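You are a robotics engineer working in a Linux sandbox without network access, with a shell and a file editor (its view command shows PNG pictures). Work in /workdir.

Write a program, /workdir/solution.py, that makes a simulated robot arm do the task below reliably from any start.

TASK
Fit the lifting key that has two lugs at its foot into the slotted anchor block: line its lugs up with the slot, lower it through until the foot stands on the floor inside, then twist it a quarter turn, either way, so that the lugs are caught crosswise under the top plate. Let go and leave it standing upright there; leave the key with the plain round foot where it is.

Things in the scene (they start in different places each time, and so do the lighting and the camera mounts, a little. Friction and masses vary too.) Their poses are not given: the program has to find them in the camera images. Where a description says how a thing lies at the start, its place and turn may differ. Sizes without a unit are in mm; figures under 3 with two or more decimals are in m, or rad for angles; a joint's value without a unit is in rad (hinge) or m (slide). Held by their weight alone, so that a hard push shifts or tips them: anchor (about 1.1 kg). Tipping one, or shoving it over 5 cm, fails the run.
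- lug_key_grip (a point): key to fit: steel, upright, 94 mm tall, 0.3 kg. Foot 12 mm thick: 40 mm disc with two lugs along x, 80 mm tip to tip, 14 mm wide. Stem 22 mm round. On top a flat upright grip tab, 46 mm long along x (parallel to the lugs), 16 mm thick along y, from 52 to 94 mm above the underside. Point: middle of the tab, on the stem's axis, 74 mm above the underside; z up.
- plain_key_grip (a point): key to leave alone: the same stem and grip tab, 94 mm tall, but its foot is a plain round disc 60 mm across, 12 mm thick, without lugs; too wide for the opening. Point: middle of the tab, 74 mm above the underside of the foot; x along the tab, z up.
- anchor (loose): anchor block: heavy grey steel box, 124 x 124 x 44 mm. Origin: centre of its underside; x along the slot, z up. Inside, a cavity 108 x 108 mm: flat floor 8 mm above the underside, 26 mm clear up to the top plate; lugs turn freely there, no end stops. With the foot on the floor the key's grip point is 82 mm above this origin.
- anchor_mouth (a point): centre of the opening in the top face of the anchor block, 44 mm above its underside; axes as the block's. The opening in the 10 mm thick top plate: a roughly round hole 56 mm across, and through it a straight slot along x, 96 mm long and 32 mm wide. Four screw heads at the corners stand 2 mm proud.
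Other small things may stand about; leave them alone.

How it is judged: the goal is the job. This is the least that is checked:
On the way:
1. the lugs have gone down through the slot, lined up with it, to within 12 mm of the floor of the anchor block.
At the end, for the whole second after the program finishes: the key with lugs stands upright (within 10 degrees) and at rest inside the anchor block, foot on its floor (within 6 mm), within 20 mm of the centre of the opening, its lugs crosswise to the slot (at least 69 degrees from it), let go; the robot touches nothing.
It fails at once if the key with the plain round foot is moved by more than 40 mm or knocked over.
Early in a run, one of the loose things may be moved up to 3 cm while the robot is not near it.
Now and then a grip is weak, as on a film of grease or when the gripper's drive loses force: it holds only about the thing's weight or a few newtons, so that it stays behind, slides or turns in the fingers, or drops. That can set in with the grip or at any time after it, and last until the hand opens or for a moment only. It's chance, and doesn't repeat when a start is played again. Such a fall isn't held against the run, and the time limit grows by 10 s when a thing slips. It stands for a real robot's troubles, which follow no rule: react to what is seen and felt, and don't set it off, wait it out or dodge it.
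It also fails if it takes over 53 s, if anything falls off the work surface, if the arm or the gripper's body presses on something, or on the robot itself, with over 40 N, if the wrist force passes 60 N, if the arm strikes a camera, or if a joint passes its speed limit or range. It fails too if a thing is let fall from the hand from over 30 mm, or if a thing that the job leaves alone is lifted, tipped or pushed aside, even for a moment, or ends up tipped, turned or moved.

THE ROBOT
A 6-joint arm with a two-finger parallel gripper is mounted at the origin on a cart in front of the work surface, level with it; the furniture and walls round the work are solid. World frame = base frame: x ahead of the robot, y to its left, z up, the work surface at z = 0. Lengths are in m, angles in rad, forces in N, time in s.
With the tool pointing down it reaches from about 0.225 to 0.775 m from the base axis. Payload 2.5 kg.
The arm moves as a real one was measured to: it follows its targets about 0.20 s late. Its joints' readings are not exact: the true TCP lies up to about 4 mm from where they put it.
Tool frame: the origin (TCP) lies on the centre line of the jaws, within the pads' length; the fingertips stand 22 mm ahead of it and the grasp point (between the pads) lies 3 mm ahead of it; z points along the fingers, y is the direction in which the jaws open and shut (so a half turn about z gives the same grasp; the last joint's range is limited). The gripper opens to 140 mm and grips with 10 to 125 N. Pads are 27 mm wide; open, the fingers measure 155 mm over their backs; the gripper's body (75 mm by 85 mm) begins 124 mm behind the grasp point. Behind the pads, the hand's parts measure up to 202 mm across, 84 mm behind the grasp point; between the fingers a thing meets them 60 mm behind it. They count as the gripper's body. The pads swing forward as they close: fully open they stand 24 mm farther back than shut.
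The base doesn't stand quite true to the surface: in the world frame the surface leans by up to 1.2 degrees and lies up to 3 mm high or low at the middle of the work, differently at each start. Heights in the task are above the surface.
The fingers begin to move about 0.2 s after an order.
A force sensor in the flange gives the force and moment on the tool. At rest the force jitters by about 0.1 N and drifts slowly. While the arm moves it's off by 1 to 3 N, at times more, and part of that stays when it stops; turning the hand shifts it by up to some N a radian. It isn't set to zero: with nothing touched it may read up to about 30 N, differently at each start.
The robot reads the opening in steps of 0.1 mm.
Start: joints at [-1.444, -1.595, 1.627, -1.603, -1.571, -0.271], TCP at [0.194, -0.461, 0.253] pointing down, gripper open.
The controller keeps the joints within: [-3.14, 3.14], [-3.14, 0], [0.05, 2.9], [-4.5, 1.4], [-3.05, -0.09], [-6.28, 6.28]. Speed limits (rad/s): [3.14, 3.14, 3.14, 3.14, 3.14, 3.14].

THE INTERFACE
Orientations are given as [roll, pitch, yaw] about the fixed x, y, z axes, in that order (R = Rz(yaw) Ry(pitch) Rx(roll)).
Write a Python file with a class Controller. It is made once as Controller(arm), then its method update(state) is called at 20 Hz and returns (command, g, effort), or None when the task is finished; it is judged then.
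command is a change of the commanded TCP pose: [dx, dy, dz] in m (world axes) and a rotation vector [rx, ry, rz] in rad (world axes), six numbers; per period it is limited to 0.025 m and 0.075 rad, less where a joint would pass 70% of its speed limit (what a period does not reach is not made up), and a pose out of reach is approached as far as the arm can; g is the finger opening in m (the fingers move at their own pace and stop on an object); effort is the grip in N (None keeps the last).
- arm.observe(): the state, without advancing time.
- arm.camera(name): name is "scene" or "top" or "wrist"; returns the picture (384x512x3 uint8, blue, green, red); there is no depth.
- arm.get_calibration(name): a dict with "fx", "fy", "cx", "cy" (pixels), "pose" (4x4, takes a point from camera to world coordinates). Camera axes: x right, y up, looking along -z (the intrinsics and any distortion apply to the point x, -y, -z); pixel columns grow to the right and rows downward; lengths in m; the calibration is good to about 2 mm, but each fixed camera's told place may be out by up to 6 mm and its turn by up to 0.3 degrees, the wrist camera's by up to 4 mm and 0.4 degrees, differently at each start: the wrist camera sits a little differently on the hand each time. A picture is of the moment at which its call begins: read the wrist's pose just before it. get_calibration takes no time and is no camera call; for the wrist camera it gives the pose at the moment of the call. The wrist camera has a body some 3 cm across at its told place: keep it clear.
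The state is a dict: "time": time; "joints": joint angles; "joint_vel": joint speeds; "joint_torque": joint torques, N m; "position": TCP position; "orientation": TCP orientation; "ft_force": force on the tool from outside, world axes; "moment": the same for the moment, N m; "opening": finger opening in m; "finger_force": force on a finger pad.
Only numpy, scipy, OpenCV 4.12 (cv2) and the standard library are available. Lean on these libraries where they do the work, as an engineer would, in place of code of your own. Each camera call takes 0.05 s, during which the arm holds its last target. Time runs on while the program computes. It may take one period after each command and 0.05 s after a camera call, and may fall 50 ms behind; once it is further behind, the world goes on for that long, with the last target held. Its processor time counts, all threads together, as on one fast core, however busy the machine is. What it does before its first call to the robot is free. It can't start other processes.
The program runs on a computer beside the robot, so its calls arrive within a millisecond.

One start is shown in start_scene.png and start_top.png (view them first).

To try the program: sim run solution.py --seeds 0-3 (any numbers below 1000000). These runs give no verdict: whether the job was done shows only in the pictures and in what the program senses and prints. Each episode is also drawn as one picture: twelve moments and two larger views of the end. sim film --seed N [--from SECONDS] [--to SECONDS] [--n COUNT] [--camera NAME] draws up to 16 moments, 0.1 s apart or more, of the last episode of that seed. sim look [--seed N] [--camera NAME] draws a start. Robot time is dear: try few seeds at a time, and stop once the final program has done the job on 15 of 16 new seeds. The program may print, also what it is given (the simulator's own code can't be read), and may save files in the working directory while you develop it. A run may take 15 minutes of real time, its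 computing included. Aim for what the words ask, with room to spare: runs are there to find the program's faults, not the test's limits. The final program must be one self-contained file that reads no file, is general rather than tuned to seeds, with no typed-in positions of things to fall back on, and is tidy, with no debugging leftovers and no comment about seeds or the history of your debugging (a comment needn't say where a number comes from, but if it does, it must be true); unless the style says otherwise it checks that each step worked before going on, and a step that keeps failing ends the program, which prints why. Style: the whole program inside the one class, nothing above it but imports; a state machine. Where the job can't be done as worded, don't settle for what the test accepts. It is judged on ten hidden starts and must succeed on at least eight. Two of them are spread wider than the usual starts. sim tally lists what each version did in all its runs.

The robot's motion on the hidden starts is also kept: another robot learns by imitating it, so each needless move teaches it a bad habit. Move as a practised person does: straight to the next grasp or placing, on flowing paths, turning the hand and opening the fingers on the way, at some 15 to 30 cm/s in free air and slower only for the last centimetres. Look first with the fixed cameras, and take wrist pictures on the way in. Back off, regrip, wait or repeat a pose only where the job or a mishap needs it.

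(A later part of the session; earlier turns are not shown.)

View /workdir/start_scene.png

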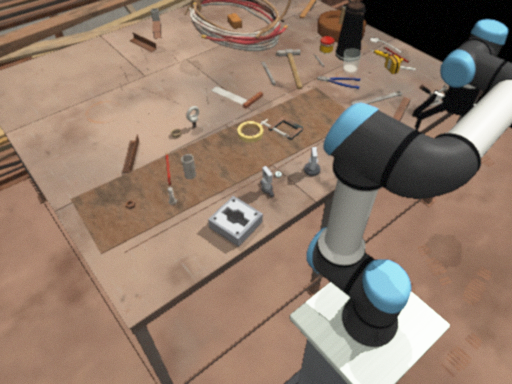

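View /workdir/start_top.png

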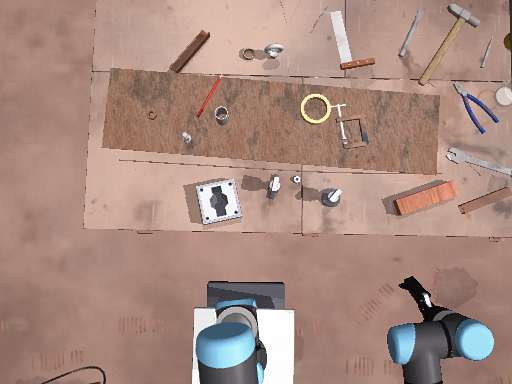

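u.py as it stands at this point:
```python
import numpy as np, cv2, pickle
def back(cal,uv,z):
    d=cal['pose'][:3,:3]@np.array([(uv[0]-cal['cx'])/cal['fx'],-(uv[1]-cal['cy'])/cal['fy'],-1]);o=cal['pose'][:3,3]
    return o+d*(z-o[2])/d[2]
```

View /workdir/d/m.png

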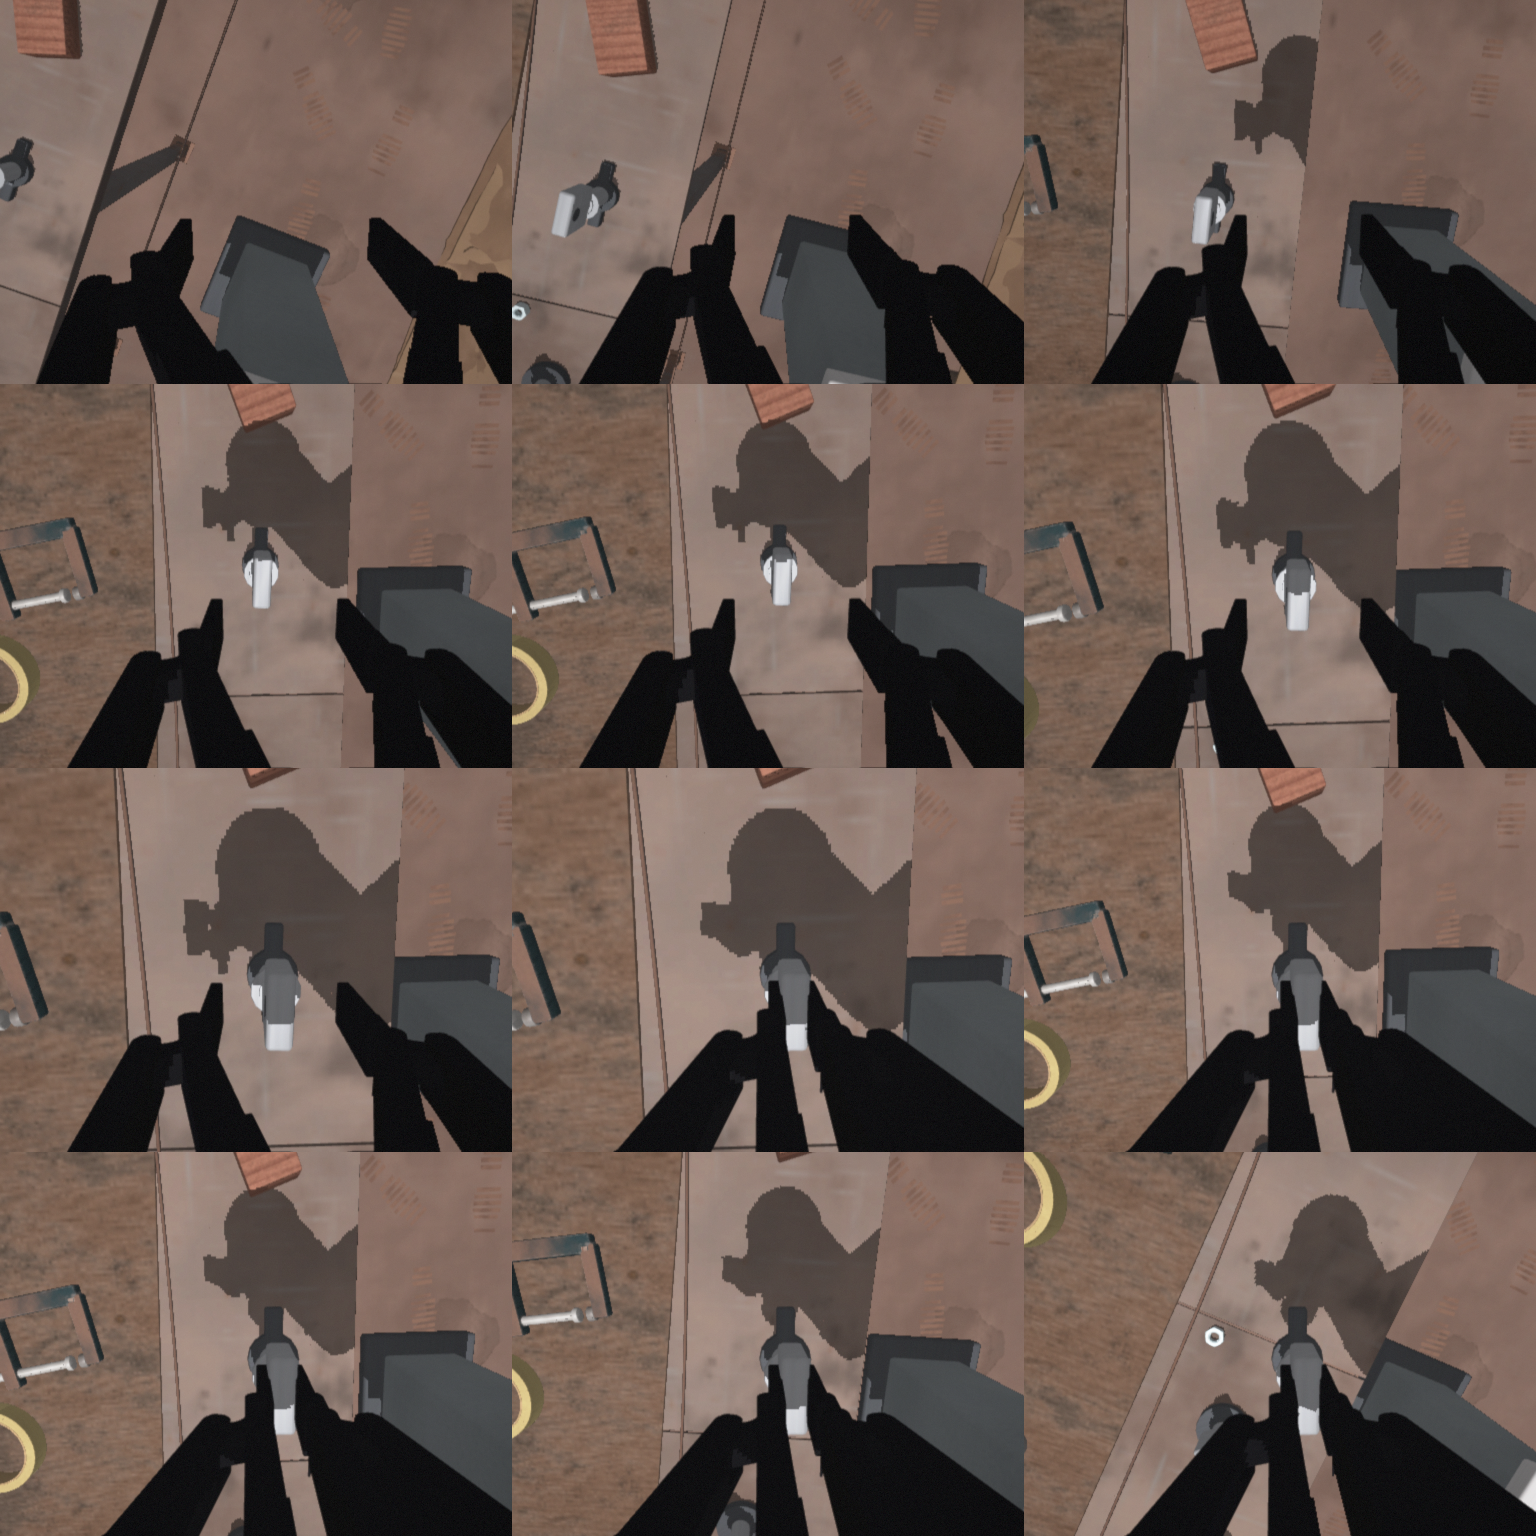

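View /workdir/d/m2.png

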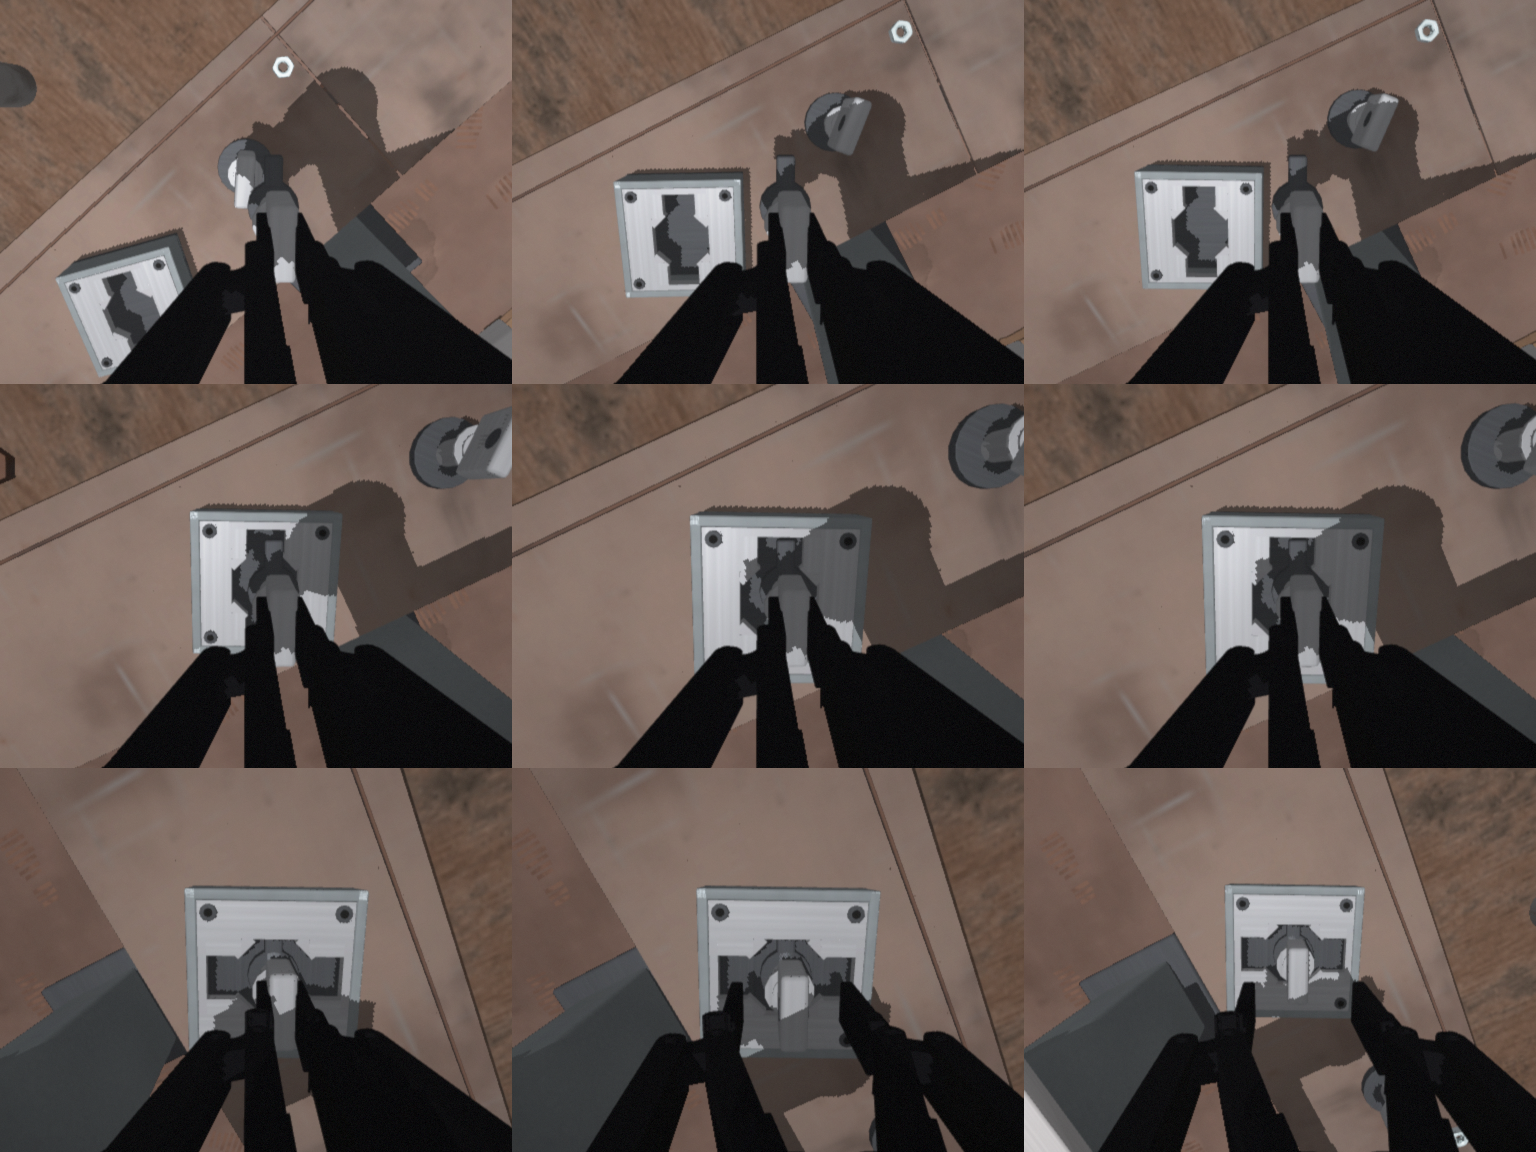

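```bash
cd /workdir; python3 -c "
from u import *
log,p=pickle.load(open('d/p2.pkl','rb'))
def cr(i,x,y,w=128): return cv2.resize(p[i][2][y:y+w,x:x+w],(512,512),interpolation=cv2.INTER_CUBIC)
a=[cr(1,20,140),cr(2,130,140),cr(5,210,130),cr(6,210,150,140),cr(15,384,10),cr(14,100,160,140)]
def ch(im):
    f=cv2.GaussianBlur(im.astype('f4'),(0,0),.8)+2
    return cv2.cvtColor(np.clip(100+400*np.log(f[...,2]/f[...,0]),0,255).astype('u1'),8)
b=[np.vstack([ch(p[i][2])]) for i in (6,15)]+[ch(cv2.imread('pics/look_4.png'))]
cv2.imwrite('d/m.png',np.vstack([np.hstack(a[:3]),np.hstack(a[3:]),np.hstack(b)]))
for i,x,y in [(6,274,170),(6,300,150),(6,200,200),(6,280,220),(6,282,270),(6,150,330),(6,450,250),(15,220,180),(15,320,180),(15,195,180),(15,370,150),(15,250,165)]: print(i,x,y,p[i][2][y-1:y+2,x-1:x+2].reshape(-1,3).mean(0).round(),p[i][2][y-2:y+3,x-2:x+3].reshape(-1,3).std(0).round(1))
"
```

View /workdir/d/m.png

```text
6 274 170 [55. 52. 51.] [1.1 1.4 1.3]
6 300 150 [70. 74. 81.] [1.4 1.4 1.3]
6 200 200 [128. 137. 154.] [0.7 1.1 0.5]
6 280 220 [105. 103. 102.] [1.1 1.  1.1]
6 282 270 [215. 210. 208.] [1.4 1.7 1.3]
6 150 330 [14. 13. 14.] [2.5 2.3 2.5]
6 450 250 [76. 75. 71.] [1.3 1.  0.9]
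15 220 180 [212. 207. 206.] [1.8 1.8 1.8]
15 320 180 [92. 91. 90.] [1.2 1.2 1. ]
15 195 180 [161. 157. 150.] [1.4 1.3 1.4]
15 370 150 [56. 61. 71.] [0.5 0.5 0.9]
15 250 165 [61. 58. 57.] [18.8 18.5 17.5]
```

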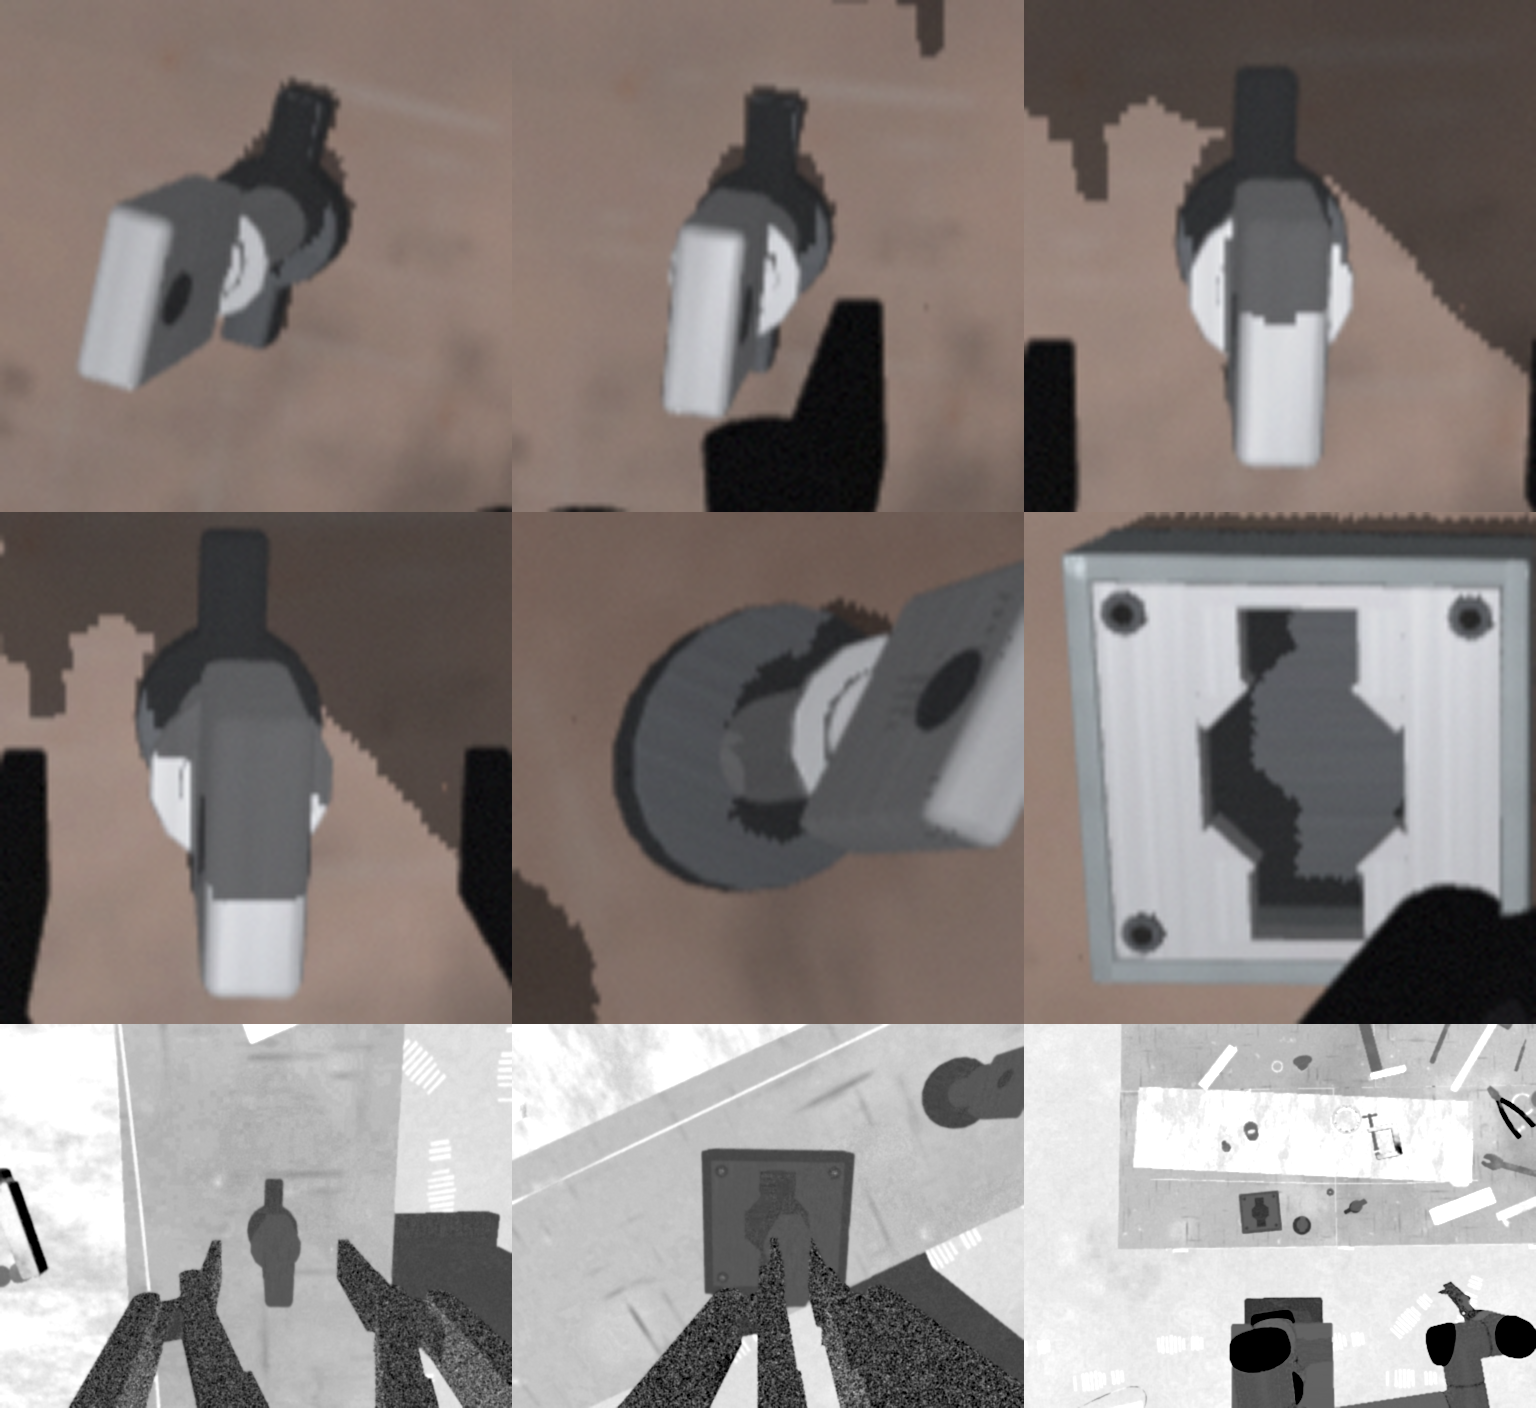

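```bash
cd /workdir; mkdir -p L; for s in $(seq 0 39); do f=$(sim look --seed $s --camera top | awk '{print $2}'); mv $f L/top_$s.png; done; for s in $(seq 0 11); do f=$(sim look --seed $s --camera wrist | awk '{print $2}'); mv $f L/wr_$s.png; done; python3 -c "
from u import *
ims=[cv2.imread(f'L/top_{i}.png') for i in range(40)]
c=[i[90:250,70:450] for i in ims]
cv2.imwrite('d/m.png',np.vstack([np.hstack(c[i:i+4]) for i in range(0,40,4)]))
for n,L in (('top',c),('wr',[cv2.imread(f'L/wr_{i}.png') for i in range(12)])):
  for i,im in enumerate(L):
    f=cv2.GaussianBlur(im.astype('f4'),(0,0),.8)+2
    ch=np.log(f[...,2]/f[...,0]); ok=f.mean(2)>30
    if n=='top': print(n,i,np.percentile(ch[70:130,40:330],[1,3,6,15,50]).round(2),np.percentile(ch,[1,20,50]).round(2))
    else: print(n,i,np.median(ch[300:370,250:300]).round(2),np.median(ch[60:140,20:70]).round(2),np.median(f[340:370,20:60]).round(),np.median(f[300:370,250:300]).round())
"
```

View /workdir/d/m.png

```text
top 0 [-0.08 -0.05 -0.02  0.21  0.25] [-0.05  0.25  0.34]
top 1 [-0.09 -0.06 -0.01  0.27  0.31] [-0.06  0.31  0.41]
top 2 [-0.13 -0.06 -0.01  0.23  0.27] [-0.05  0.27  0.37]
top 3 [-0.11 -0.05 -0.01  0.2   0.23] [-0.04  0.23  0.33]
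top 4 [-0.09 -0.05 -0.02  0.18  0.22] [-0.05  0.22  0.32]
top 5 [-0.05 -0.03 -0.    0.23  0.26] [-0.03  0.27  0.3 ]
top 6 [-0.07 -0.05 -0.    0.19  0.23] [-0.04  0.23  0.35]
top 7 [-0.12 -0.07 -0.03  0.21  0.26] [-0.07  0.26  0.36]
top 8 [-0.03 -0.01 -0.    0.25  0.29] [-0.01  0.27  0.3 ]
top 9 [-0.12 -0.07 -0.02  0.22  0.26] [-0.06  0.26  0.35]
top 10 [-0.05 -0.04 -0.03  0.22  0.26] [-0.04  0.26  0.35]
top 11 [-0.11 -0.09 -0.03  0.22  0.26] [-0.09  0.26  0.35]
top 12 [-0.12 -0.06 -0.02  0.19  0.23] [-0.05  0.23  0.36]
top 13 [-0.09 -0.06 -0.02  0.2   0.23] [-0.06  0.23  0.33]
top 14 [-0.06 -0.04 -0.02  0.22  0.27] [-0.04  0.27  0.36]
top 15 [-0.04 -0.02  0.    0.19  0.22] [-0.02  0.23  0.34]
top 16 [-0.07 -0.04 -0.02  0.2   0.23] [-0.04  0.24  0.33]
top 17 [-0.    0.02  0.02  0.31  0.35] [0.02 0.35 0.4 ]
top 18 [-0.09 -0.07 -0.04  0.23  0.27] [-0.07  0.27  0.37]
top 19 [-0.05 -0.03 -0.    0.22  0.25] [-0.03  0.26  0.35]
top 20 [-0.08 -0.05 -0.02  0.22  0.26] [-0.05  0.26  0.35]
top 21 [-0.08 -0.06 -0.03  0.19  0.23] [-0.06  0.23  0.33]
top 22 [-0.09 -0.04 -0.01  0.21  0.24] [-0.04  0.24  0.32]
top 23 [-0.08 -0.04 -0.01  0.28  0.32] [-0.04  0.32  0.41]
top 24 [-0.09 -0.05 -0.01  0.2   0.23] [-0.05  0.23  0.36]
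top 25 [-0.05 -0.03 -0.01  0.22  0.26] [-0.02  0.26  0.35]
top 26 [-0.13 -0.1  -0.05  0.17  0.21] [-0.09  0.21  0.32]
top 27 [-0.09 -0.06 -0.04  0.22  0.26] [-0.06  0.26  0.35]
top 28 [-0.13 -0.11 -0.06  0.15  0.2 ] [-0.1   0.2   0.37]
top 29 [-0.05 -0.04 -0.02  0.24  0.28] [-0.04  0.28  0.39]
top 30 [-0.08 -0.05 -0.02  0.19  0.23] [-0.05  0.23  0.32]
top 31 [-0.12 -0.05 -0.01  0.21  0.25] [-0.04  0.25  0.31]
top 32 [-0.17 -0.1  -0.05  0.15  0.19] [-0.1   0.19  0.35]
top 33 [-0.15 -0.11 -0.06  0.14  0.18] [-0.1   0.18  0.38]
top 34 [-0.02  0.01  0.01  0.26  0.29] [0.01 0.29 0.32]
top 35 [-0.06 -0.04 -0.01  0.22  0.26] [-0.04  0.26  0.32]
top 36 [-0.04 -0.02 -0.01  0.25  0.29] [-0.03  0.29  0.32]
top 37 [-0.11 -0.07 -0.03  0.22  0.26] [-0.06  0.26  0.38]
top 38 [-0.08 -0.07 -0.02  0.21  0.25] [-0.06  0.25  0.34]
top 39 [-0.09 -0.05 -0.02  0.2   0.23] [-0.05  0.23  0.31]
wr 0 -0.07 0.22 12.0 65.0
wr 1 -0.02 0.31 13.0 56.0
wr 2 -0.05 0.26 8.0 52.0
wr 3 -0.0 0.26 12.0 59.0
wr 4 -0.06 0.25 10.0 57.0
wr 5 -0.02 0.28 10.0 45.0
wr 6 -0.07 0.23 9.0 54.0
wr 7 -0.03 0.26 8.0 47.0
wr 8 0.04 0.34 10.0 53.0
wr 9 -0.05 0.26 9.0 49.0
wr 10 -0.0 0.3 11.0 60.0
wr 11 -0.07 0.26 11.0 60.0
```

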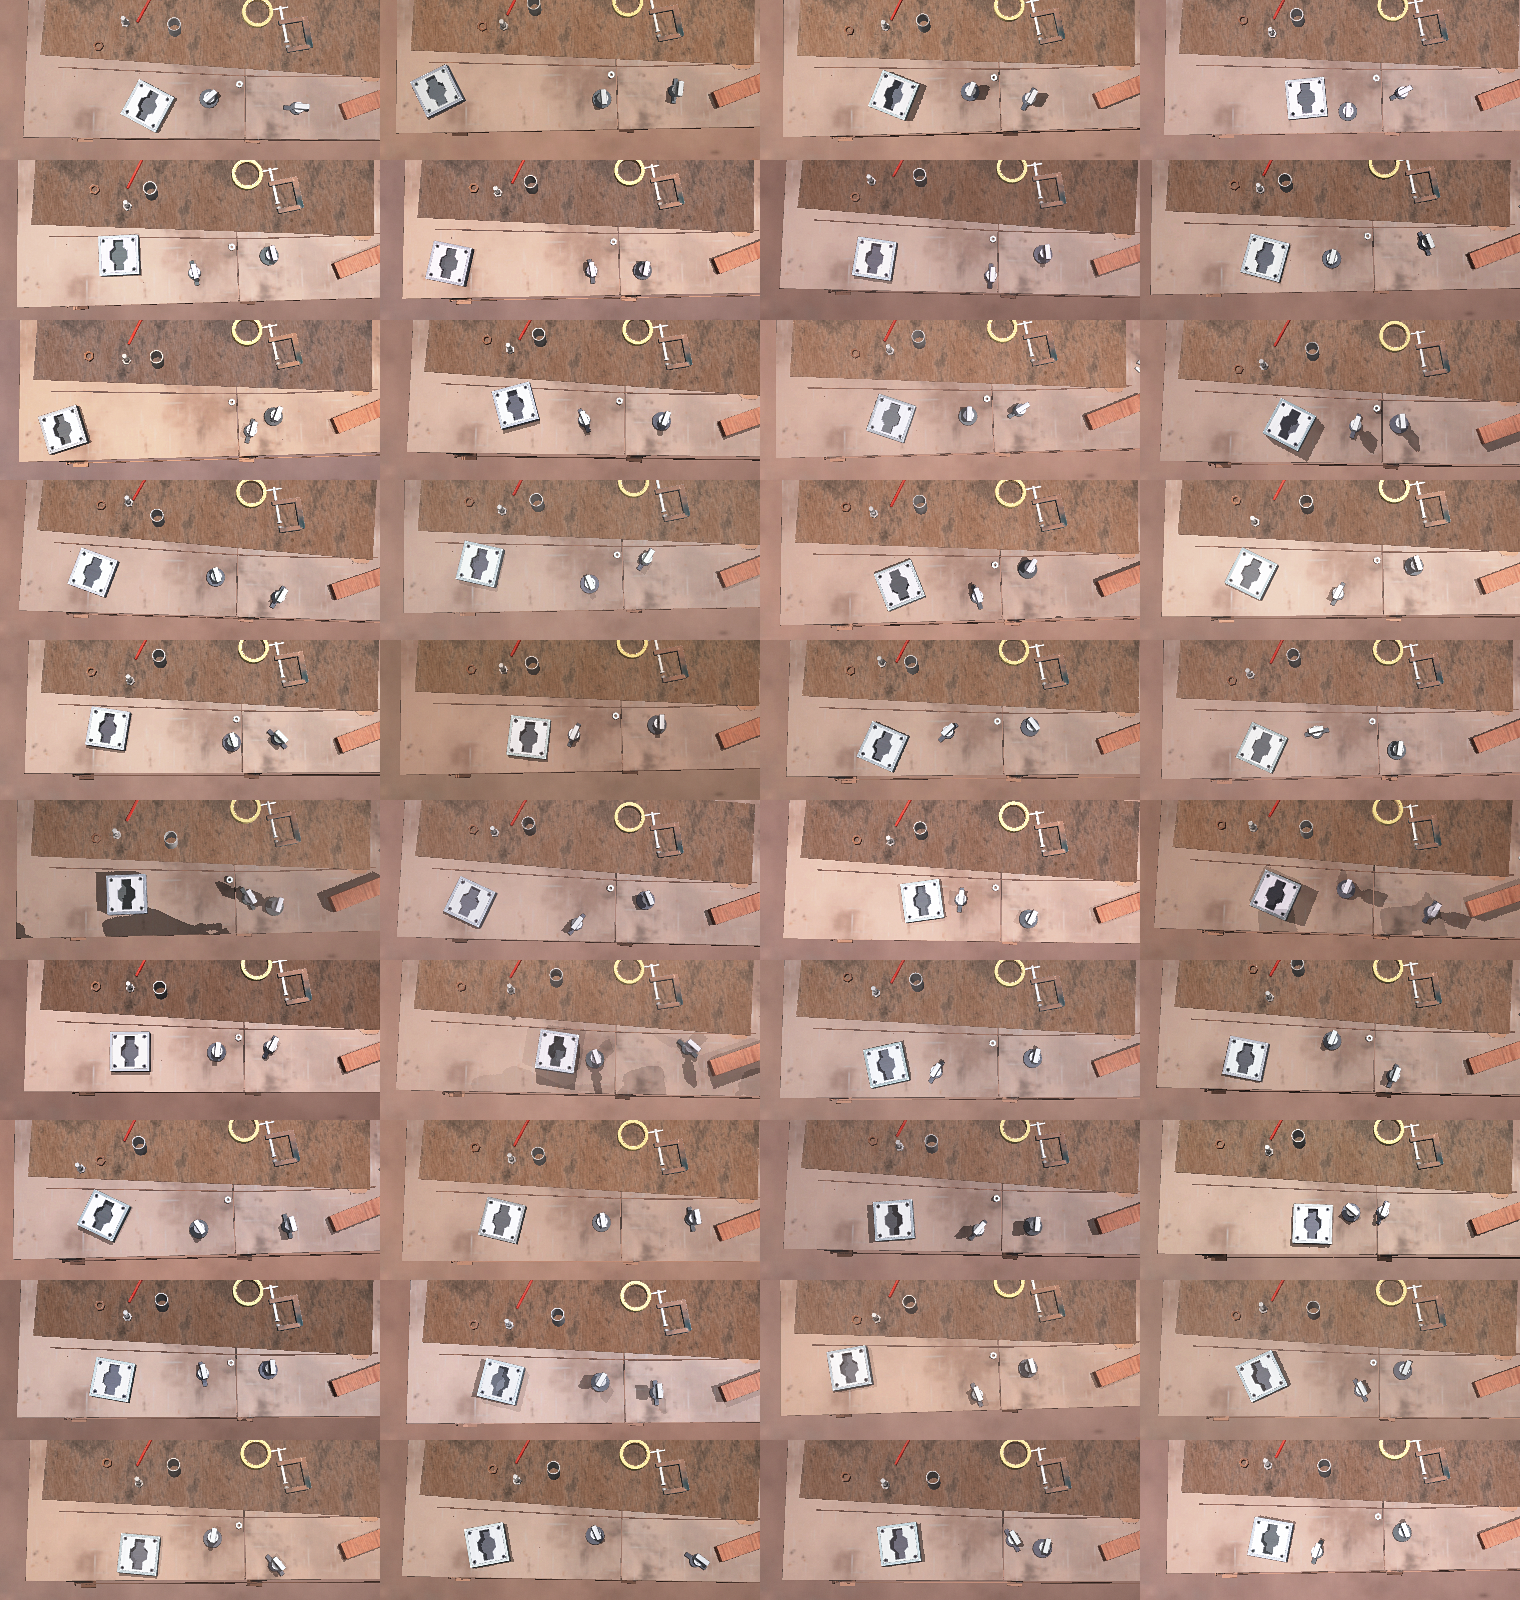

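```bash
cd /workdir; cat > vis.txt <<'E'
    # ------------------------------------------------------------------ geometry

    @staticmethod
    def pose(position, yaw=0.0, pitch=0.0, roll=0.0):
        T = np.eye(4)
        T[:3, :3] = Rotation.from_euler("xyz", [roll, pitch, yaw]).as_matrix()
        T[:3, 3] = position
        return T

    @staticmethod
    def apply(T, points):
        return np.asarray(points) @ T[:3, :3].T + T[:3, 3]

    @staticmethod
    def yaw(T):
        return np.arctan2(T[1, 0], T[0, 0])

    @staticmethod
    def lean(T):
        return np.arccos(np.clip(T[2, 2], -1, 1))

    @staticmethod
    def wrap(angle, period=np.pi):
        return (angle + period / 2) % period - period / 2

    @staticmethod
    def apart(A, B):
        return np.linalg.norm(A[:2, 3] - B[:2, 3])

    def build_models(self):
        """Each thing is a union of convex parts, plus outlines marked on its top."""
        def box(length, width, z0, z1):
            return np.array([[x * length / 2, y * width / 2, z] for z in (z0, z1)
                             for x, y in ((1, 1), (-1, 1), (-1, -1), (1, -1))]) / 1000

        def disc(diameter, z0, z1):
            return np.array([[diameter / 2 * np.cos(a), diameter / 2 * np.sin(a), z] for z in (z0, z1)
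                             for a in np.linspace(0, 2 * np.pi, 20, endpoint=False)]) / 1000

        tab = box(45.5, 15.5, 52, 93.5)
        upper = [disc(22, 12, 52), disc(34, 44, 50), tab]  # stem, collar, tab
        half = [(48, -16), (48, 16), (25, 16), (13, 28), (-13, 28), (-25, 16)]
        mouth = np.array([[s * x, s * y, 44] for s in (1, -1) for x, y in half]) / 1000
        self.lug_model = SimpleNamespace(parts=[disc(40, 0, 12), box(80, 14, 0, 12)] + upper, mark=tab[4:])
        self.plain_model = SimpleNamespace(parts=[disc(60, 0, 12)] + upper, mark=tab[4:])
        self.anchor_model = SimpleNamespace(parts=[box(124, 124, 0, 44)], mark=mouth)

    # -------------------------------------------------------------------- vision

    def snap(self, name):
        """A picture as two maps. `steel` is +1 on grey metal, -1 on the reddish bench (lit or
        in shadow) and 0 where `known` is 0: on the black fingers. `shade` is log brightness."""
        now = self.arm.observe()
        cal = self.arm.get_calibration(name)
        picture = cv2.GaussianBlur(self.arm.camera(name).astype(np.float32), (3, 3), 0.6) + 1
        blue, green, red = cv2.split(picture)
        redness = cv2.log(red / blue)
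        if self.steel_limit is None:
            self.steel_limit = float(np.mean(np.percentile(redness[::2, ::2], [1, 20])))
        known = cv2.erode((green > 22).astype(np.float32), np.ones((3, 3)))
        K = np.array([[cal["fx"], 0, cal["cx"]], [0, cal["fy"], cal["cy"]], [0, 0, 1]])
        eye = np.asarray(cal["pose"]) @ np.diag([1.0, -1, -1, 1])
        return SimpleNamespace(K=K, eye=eye, P=K @ np.linalg.inv(eye)[:3], known=known, shade=cv2.log(green),
                               steel=np.clip((self.steel_limit - redness) / 0.1, -1, 1) * known,
                               tool=self.pose(now["position"], *now["orientation"][::-1]))

    def project(self, view, T, points):
        h = self.apply(view.P @ T, points)
        return h[..., :2] / h[..., 2:]

    @staticmethod
    def on_level(view, pixel, z):
        """The point at height z that is seen at a pixel."""
        ray = view.eye[:3, :3] @ np.linalg.solve(view.K, [pixel[0], pixel[1], 1])
        return view.eye[:3, 3] + ray * (z - view.eye[2, 3]) / ray[2]

    def silhouette(self, view, model, T):
        mask = np.zeros(view.steel.shape, np.uint8)
        for part in model.parts:
            corners = np.round(self.project(view, T, part) * 16).astype(np.int32)
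            cv2.fillConvexPoly(mask, cv2.convexHull(corners), 1, shift=4)
        return mask

    def without(self, view, *things):
        """The view with the given (model, pose) things blanked out."""
        known = view.known.copy()
        for model, T in things:
            known[cv2.dilate(self.silhouette(view, model, T), np.ones((5, 5))) > 0] = 0
        return SimpleNamespace(**{**vars(view), "known": known, "steel": view.steel * known})

    @staticmethod
    def sample(image, pixels):
        return cv2.remap(image, pixels.astype(np.float32), None, cv2.INTER_LINEAR)

    def outline(self, view, model, T, spacing):
        """Points (in the thing's frame) on its visible edges, their outward normals in the
        picture, and which of them lie on its silhouette rather than on its mark."""
        loops = [part[cv2.convexHull(self.project(view, T, part).astype(np.float32), returnPoints=False)[:, 0]]
                 for part in model.parts]
        outer = [True] * sum(map(len, loops))
        if self.lean(T) < self.UPRIGHT:
            loops.append(model.mark)
            outer += [False] * len(model.mark)
        a, b = np.vstack(loops), np.vstack([np.roll(loop, -1, 0) for loop in loops])
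        along = self.project(view, T, b) - self.project(view, T, a)
        length = np.linalg.norm(along, axis=1) + 1e-6
        stations = np.arange(spacing / 2, length.sum(), spacing)
        edge = np.searchsorted(np.cumsum(length), stations)
        rest = (np.cumsum(length)[edge] - stations) / length[edge]
        points = b[edge] + (a - b)[edge] * rest[:, None]
        normals = (along[:, ::-1] * [1, -1] / length[:, None])[edge]
        outer = np.array(outer)[edge]
        beyond = self.project(view, T, points) + 1.5 * normals
        keep = ~outer | (self.sample(self.silhouette(view, model, T), beyond[None])[0] == 0)
        return points[keep], normals[keep], outer[keep]

    def fit(self, view, model, guess, sigma, reach=6):
        """Pull a pose onto the edges in the picture. `sigma` is the doubt about the guess along
        and about its own axes. Returns the pose, the share of the visible outline that lies on
        an edge, and the share of the whole silhouette that was found against the bench."""
        def moved(x):
            step = np.eye(4)
            step[:3, :3], step[:3, 3] = cv2.Rodrigues(x[3:] * sigma[3:])[0], x[:3] * sigma[:3]
            return guess @ step

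        x, sigma = np.zeros(6), np.asarray(sigma)
        for radius in (reach, 3, 2):
            points, normals, outer = self.outline(view, model, moved(x), 2.5)
            offsets = np.arange(-radius - 1.5, radius + 1.6, 0.5)
            centres = self.project(view, moved(x), points)
            across = centres[:, None] + normals[:, None] * offsets[:, None]
            steel, shade, known = (self.sample(m, across) for m in (view.steel, view.shade, view.known))
            inner, outside = np.s_[:, :-6], np.s_[:, 6:]
            seen = np.minimum(known[inner], known[outside]) > 0.99
            colour = (steel[inner] - steel[outside]) / 2 * outer[:, None] * seen
            contrast = np.tanh(2 * np.abs(shade[inner] - shade[outside])) * seen
            contrast *= np.clip(np.minimum(steel[inner], steel[outside]), 0, 1)
            by_colour = colour.max(1) > 0.5
            strength = np.where(by_colour[:, None], colour, contrast)
            where = offsets[3:-3]
            peak = where[np.argmax(strength - 0.03 * np.abs(where), 1)]
            weight = np.maximum(strength, 0) ** 2 * (np.abs(where - peak[:, None]) <= 2) + 1e-9
            target = np.sum(centres * normals, 1) + weight @ where / weight.sum(1)
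            found = strength.max(1) > 0.35
            if found.sum() < 15:
                return guess, 0.0, 0.0
            trust = np.where(by_colour, 1.0, 0.5)[found]

            def misfit(x):
                return (np.sum(self.project(view, moved(x), points) * normals, 1) - target)[found]

            def residuals(x):
                e = misfit(x)
                return np.r_[trust * np.sign(e) * np.sqrt(np.log1p(e * e)) / 1.5, x]

            x = least_squares(residuals, x, method="lm", max_nfev=40, xtol=1e-2, ftol=1e-2).x
        good = np.abs(misfit(x)) < 1.3
        return (moved(x), good.sum() / max(seen[:, len(where) // 2].sum(), 1),
                (good & by_colour[found]).sum() / outer.sum())

    def search(self, view, model, guesses, radius):
        """Slide each guessed pose up to `radius` over the picture, matching the steel area and
        the directions of the edges. Returns (score, pose) pairs, best first."""
        middle = np.vstack(model.parts).mean(0)
        centre = self.apply(guesses[0], middle)
        per_metre = view.K[0, 0] / np.linalg.norm(centre - view.eye[:3, 3])
        scale = min(1.0, 500 / per_metre)
        half = int(scale * per_metre * (np.linalg.norm(np.vstack(model.parts) - middle, axis=1).max() + 0.012))
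        slide = int(scale * per_metre * radius) + 1
        spot = self.project(view, np.eye(4), centre)
        size = 2 * (half + slide) + 1
        warp = np.c_[scale * np.eye(2), half + slide - scale * spot]
        steel, shade, known = (cv2.warpAffine(m, warp, (size, size)) for m in (view.steel, view.shade, view.known))
        gx, gy = cv2.Sobel(shade, -1, 1, 0), cv2.Sobel(shade, -1, 0, 1)
        gain = cv2.erode(known * (steel > 0), np.ones((3, 3))) / (gx * gx + gy * gy + 0.5)
        scene = cv2.merge([steel, (gx * gx - gy * gy) * gain, 2 * gx * gy * gain])
        results = []
        for T in guesses:
            origin = self.project(view, T, middle)
            template = np.zeros((2 * half + 1, 2 * half + 1, 3), np.float32)
            area = cv2.warpAffine(self.silhouette(view, model, T).astype(np.float32),
                                  np.c_[scale * np.eye(2), half - scale * origin], template.shape[:2])
            ring = cv2.dilate(area, np.ones((7, 7))) - area
            template[..., 0] = (area / (area.sum() + 1e-6) - ring / (ring.sum() + 1e-6)) / 2
            points, n, _ = self.outline(view, model, T, 1 / scale)
            u, v = np.clip(np.round((self.project(view, T, points) - origin) * scale) + half, 0, 2 * half).astype(int).T
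            template[v, u, 1:] = np.c_[n[:, 0] ** 2 - n[:, 1] ** 2, 2 * n[:, 0] * n[:, 1]] * 0.5 / max(len(n), 1)
            _, score, _, at = cv2.minMaxLoc(cv2.matchTemplate(scene, template, cv2.TM_CCORR))
            shifted, old = T.copy(), self.apply(T, middle)
            shifted[:3, 3] += self.on_level(view, spot + (np.array(at) - slide) / scale, old[2]) - old
            results.append((score, shifted))
        return sorted(results, key=lambda result: -result[0])

    def find_things(self, view):
        """Poses of the anchor and both keys in the top picture, or None."""
        per_metre = view.K[0, 0] / view.eye[2, 3]

        def spots(view, width, level, count):
            """Places within reach with the most steel in a window, and the least round it."""
            n = int(width * per_metre) | 1
            steel = np.maximum(view.steel, 0)
            heat = cv2.blur(steel, (n, n)) - 0.7 * cv2.blur(steel, (2 * n + 1, 2 * n + 1))
            rows, columns = np.nonzero((heat == cv2.dilate(heat, np.ones((n, n)))) & (heat > 0.2))
            places = [self.on_level(view, (columns[i], rows[i]), level) * [1, 1, 0]
                      for i in np.argsort(-heat[rows, columns])]
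            return [p for p in places if p[0] > 0 and 0.3 < np.linalg.norm(p) < 0.8][:count]

        def best(view, model, place, turns):
            guesses = [self.pose(place, yaw) for yaw in np.arange(turns) * np.pi / turns]
            return self.search(view, model, guesses, 0.02)[0]

        anchors = [best(view, self.anchor_model, p, 18) for p in spots(view, 0.11, 0.04, 2)]
        score, anchor = max(anchors, key=lambda result: result[0], default=(0, None))
        if score < 0.7:
            return None
        anchor = self.fit(view, self.anchor_model, anchor, self.ON_BENCH, 3)[0]
        view = self.without(view, (self.anchor_model, anchor))
        places = spots(view, 0.045, 0.04, 5)
        lugs = [best(view, self.lug_model, p, 12) for p in places]
        plains = [best(view, self.plain_model, p, 4) for p in places]
        pairs = [(lug, plain) for lug in lugs for plain in plains if self.apart(lug[1], plain[1]) > 0.045]
        if not pairs:
            return None
        lug, plain = max(pairs, key=lambda pair: pair[0][0] + pair[1][0])
        self.dbg = (score, lugs, plains)
        if min(lug[0], plain[0]) < 0.6:
            return None
        return anchor, self.fit(view, self.lug_model, lug[1], self.ON_BENCH, 3)[0], plain[1]
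E
cat > tv.py <<'E'
from u import *
import time,sys
np.set_printoptions(precision=4,suppress=True,linewidth=200)
cv2.setNumThreads(1)
head='''import cv2
import numpy as np
from types import SimpleNamespace
from scipy.optimize import least_squares
from scipy.spatial.transform import Rotation
class Controller:
    UPRIGHT=.5
    ON_BENCH=(.01,.01,.002,.002,.002,.3)
    def __init__(self,arm): self.arm=arm; self.steel_limit=None; self.build_models()
'''
import os
if os.path.exists('solution.py'):
    from solution import Controller
else: exec(head+open('vis.txt').read())
class Fake:
    def set(s,st,cal,im): s.st,s.cal,s.im=st,cal,im
    def observe(s): return s.st
    def get_calibration(s,n): return s.cal
    def camera(s,n): return s.im
o=pickle.load(open('d/start_0.pkl','rb'))
def draw(c,v,im,things,k=3):
    im=cv2.resize(im,None,fx=k,fy=k,interpolation=cv2.INTER_CUBIC)
    for m,T,col in things:
        p,n,ou=c.outline(v,m,T,2)
        for q in c.project(v,T,p): cv2.circle(im,tuple(np.round((q+.5)*k-.5).astype(int).tolist()),1,col,-1)
    return im
def tile(ims,n):
    ims=list(ims)
    while len(ims)%n: ims.append(ims[0]*0)
    return np.vstack([np.hstack(ims[i:i+n]) for i in range(0,len(ims),n)])
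E
cat > t1.py <<'E'
from tv import *
out=[]
for s in range(40):
    a=Fake();c=Controller(a);im=cv2.imread(f'L/top_{s}.png');a.set(o['st'],o['top'][0],im)
    t=time.process_time();v=c.snap('top');r=c.find_things(v);t=time.process_time()-t
    if hasattr(c,'dbg'): print(s,round(t,2),round(c.dbg[0],2),[(round(l[0],2),round(p[0],2)) for l,p in zip(*c.dbg[1:])])
    if r is None: print(s,'NONE');continue
    out.append(draw(c,v,im,zip([c.anchor_model,c.lug_model,c.plain_model],r,[(255,0,0),(0,255,0),(0,0,255)]),2)[300:460,200:840])
cv2.imwrite('d/m.png',tile(out,3))
E
python3 t1.py
```

View /workdir/d/m.png

```text
0 NONE
1 NONE
2 NONE
3 NONE
4 NONE
5 NONE
6 NONE
7 NONE
8 NONE
9 NONE
10 NONE
11 NONE
12 NONE
13 NONE
14 NONE
15 NONE
16 NONE
17 NONE
18 NONE
19 NONE
20 NONE
21 NONE
22 NONE
23 NONE
24 NONE
25 NONE
26 NONE
27 NONE
28 NONE
29 NONE
30 NONE
31 NONE
32 NONE
33 NONE
34 NONE
35 NONE
36 NONE
37 NONE
38 NONE
39 NONE
Traceback (most recent call last):
  File "/workdir/t1.py", line 9, in <module>
    cv2.imwrite('d/m.png',tile(out,3))
                          ~~~~^^^^^^^
  File "/workdir/tv.py", line 34, in tile
    return np.vstack([np.hstack(ims[i:i+n]) for i in range(0,len(ims),n)])
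           ~~~~~~~~~^^^^^^^^^^^^^^^^^^^^^^^^^^^^^^^^^^^^^^^^^^^^^^^^^^^^^^
ValueError: need at least one array to concatenate
```

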